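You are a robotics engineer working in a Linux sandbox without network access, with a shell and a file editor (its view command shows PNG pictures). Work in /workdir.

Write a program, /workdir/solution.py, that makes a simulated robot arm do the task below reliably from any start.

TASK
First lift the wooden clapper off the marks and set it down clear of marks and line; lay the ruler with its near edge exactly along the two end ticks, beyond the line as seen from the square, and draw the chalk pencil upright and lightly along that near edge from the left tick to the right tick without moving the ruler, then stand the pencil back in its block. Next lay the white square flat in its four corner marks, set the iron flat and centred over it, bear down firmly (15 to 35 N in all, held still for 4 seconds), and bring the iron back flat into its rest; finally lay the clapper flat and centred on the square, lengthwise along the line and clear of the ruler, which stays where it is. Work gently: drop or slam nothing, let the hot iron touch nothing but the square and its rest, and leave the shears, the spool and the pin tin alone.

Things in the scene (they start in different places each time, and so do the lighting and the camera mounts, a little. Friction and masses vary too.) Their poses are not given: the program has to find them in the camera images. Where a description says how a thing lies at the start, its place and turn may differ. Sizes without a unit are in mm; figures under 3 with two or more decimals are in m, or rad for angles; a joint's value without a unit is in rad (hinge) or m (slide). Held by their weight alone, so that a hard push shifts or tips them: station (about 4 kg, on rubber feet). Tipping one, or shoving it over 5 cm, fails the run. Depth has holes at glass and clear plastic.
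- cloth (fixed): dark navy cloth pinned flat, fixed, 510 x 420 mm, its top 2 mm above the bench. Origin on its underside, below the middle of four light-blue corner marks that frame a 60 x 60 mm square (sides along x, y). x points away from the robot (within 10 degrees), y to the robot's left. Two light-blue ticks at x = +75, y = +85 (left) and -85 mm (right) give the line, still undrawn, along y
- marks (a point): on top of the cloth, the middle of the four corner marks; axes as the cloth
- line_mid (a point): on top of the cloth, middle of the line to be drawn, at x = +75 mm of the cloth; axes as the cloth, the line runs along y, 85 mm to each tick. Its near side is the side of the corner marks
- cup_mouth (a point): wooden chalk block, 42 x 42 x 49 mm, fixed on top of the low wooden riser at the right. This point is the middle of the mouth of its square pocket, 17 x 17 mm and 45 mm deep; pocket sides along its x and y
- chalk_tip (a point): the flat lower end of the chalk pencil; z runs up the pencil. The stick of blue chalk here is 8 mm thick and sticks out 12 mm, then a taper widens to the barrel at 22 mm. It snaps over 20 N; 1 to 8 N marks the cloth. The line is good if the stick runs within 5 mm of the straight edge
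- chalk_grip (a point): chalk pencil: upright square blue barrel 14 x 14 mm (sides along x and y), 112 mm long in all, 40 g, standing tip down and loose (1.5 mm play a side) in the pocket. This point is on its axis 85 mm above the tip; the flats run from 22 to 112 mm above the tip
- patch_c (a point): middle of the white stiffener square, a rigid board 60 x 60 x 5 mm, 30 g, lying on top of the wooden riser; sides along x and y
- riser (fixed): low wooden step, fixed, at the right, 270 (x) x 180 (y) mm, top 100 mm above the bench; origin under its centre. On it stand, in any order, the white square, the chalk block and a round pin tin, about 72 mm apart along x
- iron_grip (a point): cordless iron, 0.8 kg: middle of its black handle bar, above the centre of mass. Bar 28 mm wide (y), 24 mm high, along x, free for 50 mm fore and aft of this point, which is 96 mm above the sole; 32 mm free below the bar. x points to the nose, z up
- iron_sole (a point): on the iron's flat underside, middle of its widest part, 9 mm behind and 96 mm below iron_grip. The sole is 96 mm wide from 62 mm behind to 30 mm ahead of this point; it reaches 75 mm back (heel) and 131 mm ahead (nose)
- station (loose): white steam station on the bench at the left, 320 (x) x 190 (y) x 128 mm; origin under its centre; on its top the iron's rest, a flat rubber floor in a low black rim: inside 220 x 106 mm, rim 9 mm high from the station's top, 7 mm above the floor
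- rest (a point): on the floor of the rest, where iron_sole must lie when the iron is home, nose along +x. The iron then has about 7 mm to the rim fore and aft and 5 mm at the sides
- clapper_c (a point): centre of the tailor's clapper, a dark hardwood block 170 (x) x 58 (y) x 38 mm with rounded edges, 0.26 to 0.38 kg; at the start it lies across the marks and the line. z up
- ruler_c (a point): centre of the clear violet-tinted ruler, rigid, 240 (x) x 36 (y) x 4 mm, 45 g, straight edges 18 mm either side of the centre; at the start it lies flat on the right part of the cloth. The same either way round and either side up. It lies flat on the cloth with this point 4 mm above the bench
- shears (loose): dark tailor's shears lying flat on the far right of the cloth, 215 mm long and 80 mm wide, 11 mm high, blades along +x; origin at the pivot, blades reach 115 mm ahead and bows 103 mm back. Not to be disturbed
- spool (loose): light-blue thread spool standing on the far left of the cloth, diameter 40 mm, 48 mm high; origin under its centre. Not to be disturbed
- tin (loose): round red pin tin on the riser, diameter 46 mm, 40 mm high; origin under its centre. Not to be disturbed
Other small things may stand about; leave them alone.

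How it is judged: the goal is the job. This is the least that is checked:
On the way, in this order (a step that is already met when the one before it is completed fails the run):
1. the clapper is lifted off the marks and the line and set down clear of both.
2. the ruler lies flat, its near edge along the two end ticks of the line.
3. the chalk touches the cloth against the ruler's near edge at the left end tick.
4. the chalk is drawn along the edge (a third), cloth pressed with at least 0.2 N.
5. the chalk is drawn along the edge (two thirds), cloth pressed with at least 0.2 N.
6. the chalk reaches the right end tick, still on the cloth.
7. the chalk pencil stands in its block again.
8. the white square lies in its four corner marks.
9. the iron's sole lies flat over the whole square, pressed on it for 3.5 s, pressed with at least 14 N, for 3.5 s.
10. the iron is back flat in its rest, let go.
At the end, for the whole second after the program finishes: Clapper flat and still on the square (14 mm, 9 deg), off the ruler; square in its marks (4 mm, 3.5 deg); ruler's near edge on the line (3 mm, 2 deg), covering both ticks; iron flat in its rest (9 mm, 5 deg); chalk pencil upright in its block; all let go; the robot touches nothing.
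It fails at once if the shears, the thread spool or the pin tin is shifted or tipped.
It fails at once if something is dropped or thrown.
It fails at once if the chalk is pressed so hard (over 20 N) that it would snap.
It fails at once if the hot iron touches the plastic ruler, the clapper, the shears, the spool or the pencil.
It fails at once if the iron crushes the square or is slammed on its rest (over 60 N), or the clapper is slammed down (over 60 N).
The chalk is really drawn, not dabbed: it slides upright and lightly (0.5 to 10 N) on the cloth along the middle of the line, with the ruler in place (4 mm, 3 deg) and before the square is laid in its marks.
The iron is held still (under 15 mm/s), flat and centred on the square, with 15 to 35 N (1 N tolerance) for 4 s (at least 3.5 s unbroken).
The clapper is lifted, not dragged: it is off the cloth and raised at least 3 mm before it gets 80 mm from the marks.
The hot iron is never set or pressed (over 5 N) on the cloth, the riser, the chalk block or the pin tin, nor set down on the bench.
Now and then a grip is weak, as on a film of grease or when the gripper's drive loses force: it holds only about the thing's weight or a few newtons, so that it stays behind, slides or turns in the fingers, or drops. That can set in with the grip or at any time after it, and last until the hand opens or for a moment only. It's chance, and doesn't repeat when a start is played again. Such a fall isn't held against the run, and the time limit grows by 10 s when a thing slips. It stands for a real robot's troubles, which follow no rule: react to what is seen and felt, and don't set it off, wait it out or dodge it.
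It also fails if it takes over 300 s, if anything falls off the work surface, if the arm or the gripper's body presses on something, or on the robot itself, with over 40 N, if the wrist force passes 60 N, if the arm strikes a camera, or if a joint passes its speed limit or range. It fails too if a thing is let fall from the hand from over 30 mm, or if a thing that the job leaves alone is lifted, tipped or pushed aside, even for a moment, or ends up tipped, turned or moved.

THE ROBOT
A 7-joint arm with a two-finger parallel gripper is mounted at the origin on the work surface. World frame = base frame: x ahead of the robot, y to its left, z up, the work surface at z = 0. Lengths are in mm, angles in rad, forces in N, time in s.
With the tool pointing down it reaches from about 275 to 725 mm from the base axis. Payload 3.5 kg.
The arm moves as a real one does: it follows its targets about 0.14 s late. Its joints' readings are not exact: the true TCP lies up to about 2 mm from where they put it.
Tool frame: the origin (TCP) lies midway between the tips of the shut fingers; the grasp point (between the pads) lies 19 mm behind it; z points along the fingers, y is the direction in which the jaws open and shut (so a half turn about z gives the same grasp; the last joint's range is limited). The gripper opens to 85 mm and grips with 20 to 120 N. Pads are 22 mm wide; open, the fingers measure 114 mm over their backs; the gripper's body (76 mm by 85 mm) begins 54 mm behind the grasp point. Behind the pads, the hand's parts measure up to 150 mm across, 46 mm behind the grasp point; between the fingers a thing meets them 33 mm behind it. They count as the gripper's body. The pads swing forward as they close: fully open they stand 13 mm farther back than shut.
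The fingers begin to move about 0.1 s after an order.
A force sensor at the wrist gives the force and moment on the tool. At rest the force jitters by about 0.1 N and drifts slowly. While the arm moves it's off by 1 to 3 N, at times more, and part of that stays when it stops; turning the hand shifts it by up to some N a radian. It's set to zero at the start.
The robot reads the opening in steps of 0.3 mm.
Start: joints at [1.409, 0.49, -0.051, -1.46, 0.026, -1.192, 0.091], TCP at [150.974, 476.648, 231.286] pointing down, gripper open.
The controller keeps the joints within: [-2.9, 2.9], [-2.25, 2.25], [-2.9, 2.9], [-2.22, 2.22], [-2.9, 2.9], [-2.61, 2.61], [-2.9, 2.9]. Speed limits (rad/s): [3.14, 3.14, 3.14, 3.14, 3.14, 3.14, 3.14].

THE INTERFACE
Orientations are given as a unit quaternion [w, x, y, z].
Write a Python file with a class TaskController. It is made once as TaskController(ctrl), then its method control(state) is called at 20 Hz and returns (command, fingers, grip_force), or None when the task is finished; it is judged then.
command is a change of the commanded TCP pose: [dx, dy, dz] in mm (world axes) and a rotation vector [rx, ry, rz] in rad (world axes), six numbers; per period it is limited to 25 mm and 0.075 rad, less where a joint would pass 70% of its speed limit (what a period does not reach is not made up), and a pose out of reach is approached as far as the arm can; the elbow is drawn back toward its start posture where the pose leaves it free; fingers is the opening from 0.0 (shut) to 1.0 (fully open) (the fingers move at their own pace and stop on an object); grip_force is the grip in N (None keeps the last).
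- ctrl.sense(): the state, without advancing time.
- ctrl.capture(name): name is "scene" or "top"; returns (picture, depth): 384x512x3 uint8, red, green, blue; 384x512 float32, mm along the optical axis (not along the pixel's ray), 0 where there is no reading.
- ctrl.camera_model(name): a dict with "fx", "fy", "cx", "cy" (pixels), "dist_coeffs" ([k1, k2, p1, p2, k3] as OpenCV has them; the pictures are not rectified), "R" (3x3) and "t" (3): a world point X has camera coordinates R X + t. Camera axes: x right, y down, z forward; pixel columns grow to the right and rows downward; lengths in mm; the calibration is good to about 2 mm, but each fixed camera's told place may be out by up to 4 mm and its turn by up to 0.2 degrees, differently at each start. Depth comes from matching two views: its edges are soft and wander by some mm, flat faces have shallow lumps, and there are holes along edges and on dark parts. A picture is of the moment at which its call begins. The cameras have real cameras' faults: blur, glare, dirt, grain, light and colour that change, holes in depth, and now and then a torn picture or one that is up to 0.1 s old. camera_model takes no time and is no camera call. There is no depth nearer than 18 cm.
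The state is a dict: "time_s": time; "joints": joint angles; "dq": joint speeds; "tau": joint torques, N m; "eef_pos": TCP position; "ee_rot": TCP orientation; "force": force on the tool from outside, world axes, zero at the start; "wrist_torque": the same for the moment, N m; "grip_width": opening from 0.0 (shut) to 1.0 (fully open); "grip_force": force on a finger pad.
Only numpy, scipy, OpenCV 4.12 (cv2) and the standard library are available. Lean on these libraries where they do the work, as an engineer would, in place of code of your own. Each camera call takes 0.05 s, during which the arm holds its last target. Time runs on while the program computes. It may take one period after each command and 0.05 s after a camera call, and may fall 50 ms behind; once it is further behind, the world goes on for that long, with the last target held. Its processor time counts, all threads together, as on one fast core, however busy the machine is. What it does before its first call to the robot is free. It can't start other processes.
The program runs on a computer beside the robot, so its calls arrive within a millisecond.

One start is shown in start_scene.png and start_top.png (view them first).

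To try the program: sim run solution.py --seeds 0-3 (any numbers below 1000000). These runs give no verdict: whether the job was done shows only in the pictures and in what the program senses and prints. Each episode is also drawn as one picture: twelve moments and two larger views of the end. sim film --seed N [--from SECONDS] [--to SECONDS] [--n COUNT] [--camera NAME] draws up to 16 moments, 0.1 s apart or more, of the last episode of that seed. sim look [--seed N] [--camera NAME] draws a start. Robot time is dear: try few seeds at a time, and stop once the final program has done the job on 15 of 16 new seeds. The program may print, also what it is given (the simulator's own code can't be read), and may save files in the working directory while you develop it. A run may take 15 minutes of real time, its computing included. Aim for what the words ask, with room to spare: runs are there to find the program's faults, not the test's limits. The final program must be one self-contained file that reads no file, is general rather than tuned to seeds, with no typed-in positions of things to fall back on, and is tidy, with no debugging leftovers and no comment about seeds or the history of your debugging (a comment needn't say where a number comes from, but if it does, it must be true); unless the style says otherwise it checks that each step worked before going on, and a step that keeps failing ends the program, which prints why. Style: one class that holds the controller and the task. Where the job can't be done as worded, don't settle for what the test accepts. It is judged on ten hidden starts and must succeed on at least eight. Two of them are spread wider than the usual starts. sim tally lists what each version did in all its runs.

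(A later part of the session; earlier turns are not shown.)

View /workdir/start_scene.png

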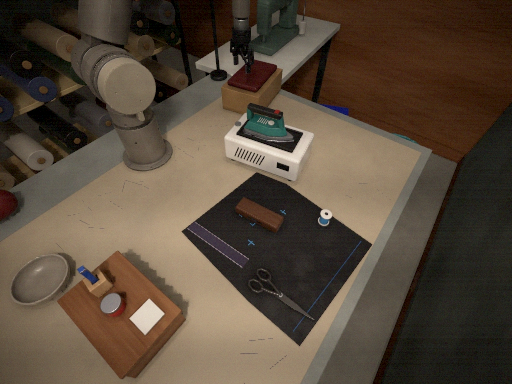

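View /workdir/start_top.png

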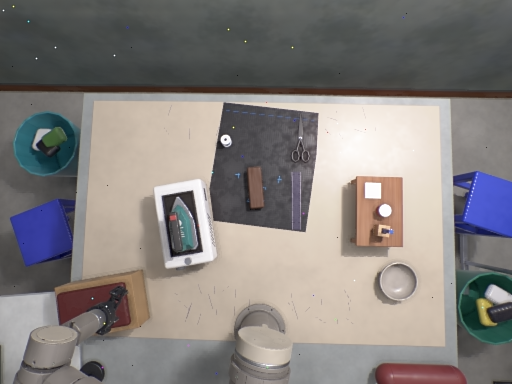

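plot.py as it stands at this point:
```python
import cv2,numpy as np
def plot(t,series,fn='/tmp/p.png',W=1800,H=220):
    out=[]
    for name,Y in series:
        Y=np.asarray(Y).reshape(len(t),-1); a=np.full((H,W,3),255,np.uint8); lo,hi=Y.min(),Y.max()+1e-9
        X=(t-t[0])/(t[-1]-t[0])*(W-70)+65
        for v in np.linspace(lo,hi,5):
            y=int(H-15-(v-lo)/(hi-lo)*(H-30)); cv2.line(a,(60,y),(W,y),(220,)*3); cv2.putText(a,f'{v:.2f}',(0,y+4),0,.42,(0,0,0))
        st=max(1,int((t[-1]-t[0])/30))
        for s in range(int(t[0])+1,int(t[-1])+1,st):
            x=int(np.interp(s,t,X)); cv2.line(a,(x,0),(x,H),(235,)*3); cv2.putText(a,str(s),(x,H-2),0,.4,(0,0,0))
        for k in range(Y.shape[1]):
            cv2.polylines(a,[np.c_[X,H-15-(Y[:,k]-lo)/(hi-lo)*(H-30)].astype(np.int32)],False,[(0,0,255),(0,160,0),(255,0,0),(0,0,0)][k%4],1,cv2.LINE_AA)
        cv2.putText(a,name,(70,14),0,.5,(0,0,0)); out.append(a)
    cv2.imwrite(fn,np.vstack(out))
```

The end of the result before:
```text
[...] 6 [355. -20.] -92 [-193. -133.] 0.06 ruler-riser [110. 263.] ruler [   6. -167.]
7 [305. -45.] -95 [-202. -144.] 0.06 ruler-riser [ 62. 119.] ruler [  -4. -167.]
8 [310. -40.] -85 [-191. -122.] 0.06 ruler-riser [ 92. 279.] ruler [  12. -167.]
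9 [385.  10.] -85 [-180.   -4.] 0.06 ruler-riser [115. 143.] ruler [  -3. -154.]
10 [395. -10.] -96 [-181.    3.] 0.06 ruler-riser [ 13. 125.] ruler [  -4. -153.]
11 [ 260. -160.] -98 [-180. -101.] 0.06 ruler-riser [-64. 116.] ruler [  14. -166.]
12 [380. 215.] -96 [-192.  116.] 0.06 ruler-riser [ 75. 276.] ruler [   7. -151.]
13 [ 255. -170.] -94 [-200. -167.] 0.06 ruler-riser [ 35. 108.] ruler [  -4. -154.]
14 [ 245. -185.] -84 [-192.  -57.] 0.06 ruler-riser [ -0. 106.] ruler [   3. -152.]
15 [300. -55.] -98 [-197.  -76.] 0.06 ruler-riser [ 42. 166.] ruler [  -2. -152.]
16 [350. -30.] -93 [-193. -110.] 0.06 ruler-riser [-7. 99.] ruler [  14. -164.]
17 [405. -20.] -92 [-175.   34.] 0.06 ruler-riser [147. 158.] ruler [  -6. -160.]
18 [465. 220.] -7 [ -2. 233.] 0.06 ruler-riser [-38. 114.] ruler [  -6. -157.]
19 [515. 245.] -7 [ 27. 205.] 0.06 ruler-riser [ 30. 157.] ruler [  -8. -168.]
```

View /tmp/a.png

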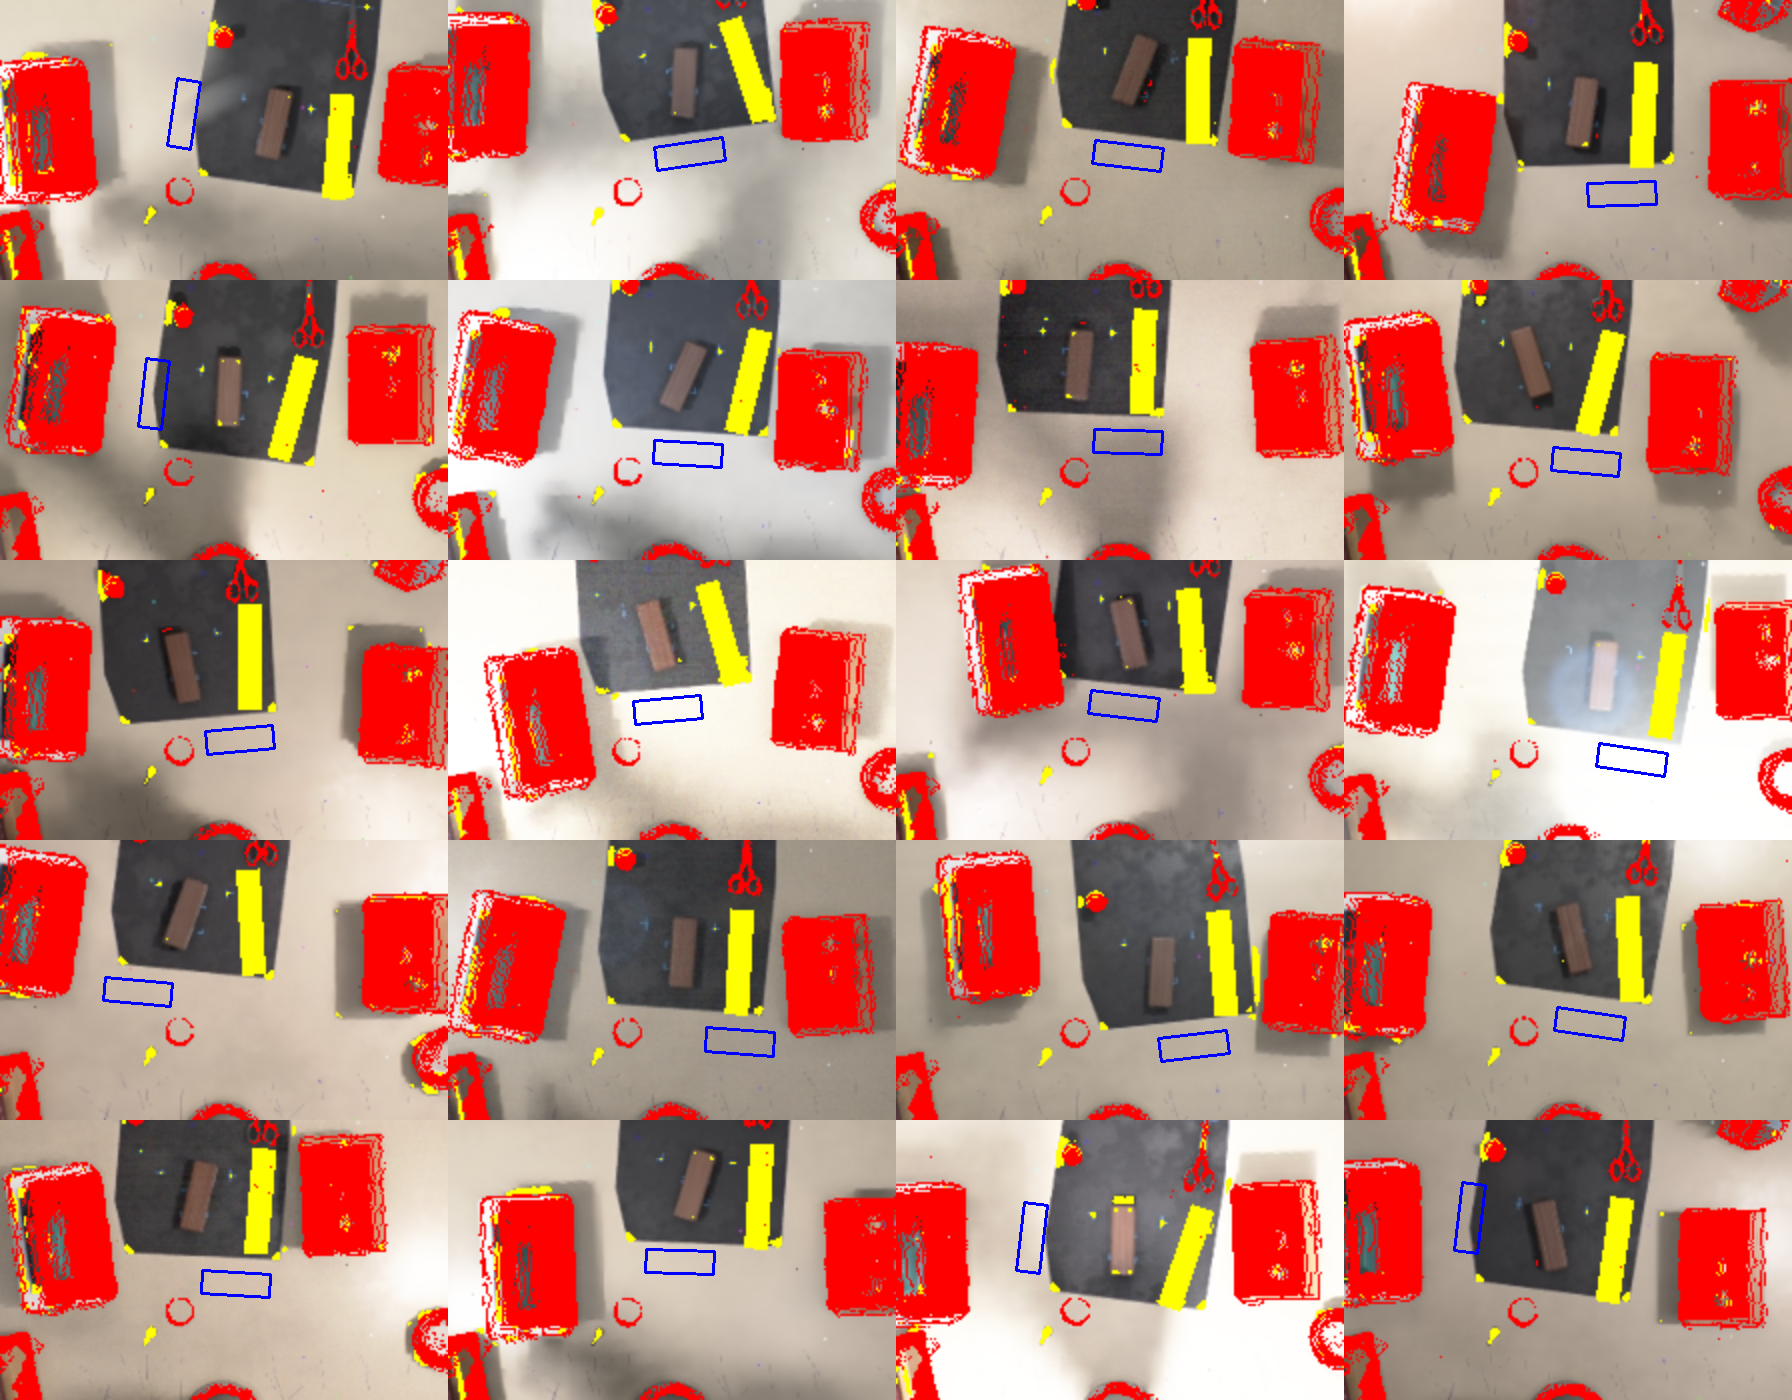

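```bash
cd /workdir; sim run logged.py --seeds 5
cat > pl.py <<'E'
import pickle,sys; from plot import *
d=pickle.load(open(f'data/run_{sys.argv[1]}.pkl','rb')); L=d['log']
if len(sys.argv)>2: L=L[(L[:,0]>float(sys.argv[2]))&(L[:,0]<float(sys.argv[3]))]
plot(L[:,0],[('xy',L[:,6:8]),('z meas,cmd',L[:,[8,3]]),('meas-cmd',np.clip(L[:,6:9]-L[:,1:4],-3,3)),('F',L[:,9:12]),('T',L[:,12:15]),('w,open',L[:,[15,17]]),('gf',L[:,16])])
E
```

```text
seed 5: ran (146.38 s, 2.13 s of it while the program computed)
  peaks (forces smoothed over 0.04 s; joint_speed as a share of its limit): {'wrist_N': 23.0, 'joint_speed': 0.56}
  printed:
    [  0.7] cloth at 509.6, -29.5, -3.7 deg 0.93
    [  0.8] rest at 458.5, 415.3, -10.3 deg 0.79 0.69
    [  0.9] clapper at 512.5, -28.3, -23.7 deg 0.82
    [  1.1] ruler at 503.1, -193.7, -13.7 deg 0.79 1.00
    [  1.1] parking place at 325.0, -40.0, -93.7 deg
    [ 19.7] clapper at 326.6, -39.0, 85.2 deg 0.78
    [ 19.9] ruler at 503.3, -193.7, -13.7 deg 0.78 1.00
            off by 164.3, -88.7 mm, 80.0 deg
    [ 39.0] ruler at 602.2, -36.3, 86.2 deg 0.80 0.97
            off by 0.9, -0.2 mm, -0.1 deg
    [ 39.1] pencil at 436.7, -355.7, -3.3 deg
    chalk force -0.1 to 9.5 N
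    [ 80.5] pencil at 436.1, -355.6, -3.3 deg
    [ 80.5] square at 359.7, -383.3, -8.1 deg 102.89 0.86
            off by -126.8, -362.8 mm, -4.3 deg
    [ 99.6] square at 509.9, -30.8, -3.9 deg 138.62 1.00
            off by 0.3, -1.3 mm, -0.1 deg
    [ 99.6] iron handle at 463.1, 415.9, -11.8 deg 0.69
            off by 2.5, 1.3 mm, -1.4 deg
    [ 99.7] square at 509.9, -30.8, -3.9 deg 138.62 1.00
            off by 0.3, -1.3 mm, -0.1 deg
    [ 99.9] ruler at 602.2, -36.4, 86.2 deg 0.80 0.98
            off by 0.9, -0.2 mm, -0.1 deg
    [130.1] iron handle at 463.4, 415.6, -11.9 deg 0.69
            off by 2.8, 1.1 mm, -1.5 deg
    [130.2] square at 509.9, -30.8, -3.9 deg 139.25 1.00
            off by 0.3, -1.3 mm, -0.2 deg
    [130.4] ruler at 602.2, -36.5, 86.2 deg 0.80 0.98
            off by 1.1, -0.2 mm, -0.1 deg
    [130.5] clapper at 326.7, -39.2, 84.6 deg 0.78
            off by -21.5, 181.9 mm, -1.7 deg
    [145.1] clapper at 510.6, -32.8, 87.6 deg 0.84
            off by -3.3, -1.2 mm, 1.3 deg
    done
    LOG 13112 bias [-0.27 -1.26]
seed 5 drawn, picture: /workdir/pics/film_22_5.png
1 run
```

View /workdir/pics/film_22_5.png

```bash
cd /workdir; python3 pl.py 13112; cp /tmp/p.png /tmp/p1.png; python3 pl.py 13112 43 78
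```

View /tmp/p1.png

View /tmp/p.png

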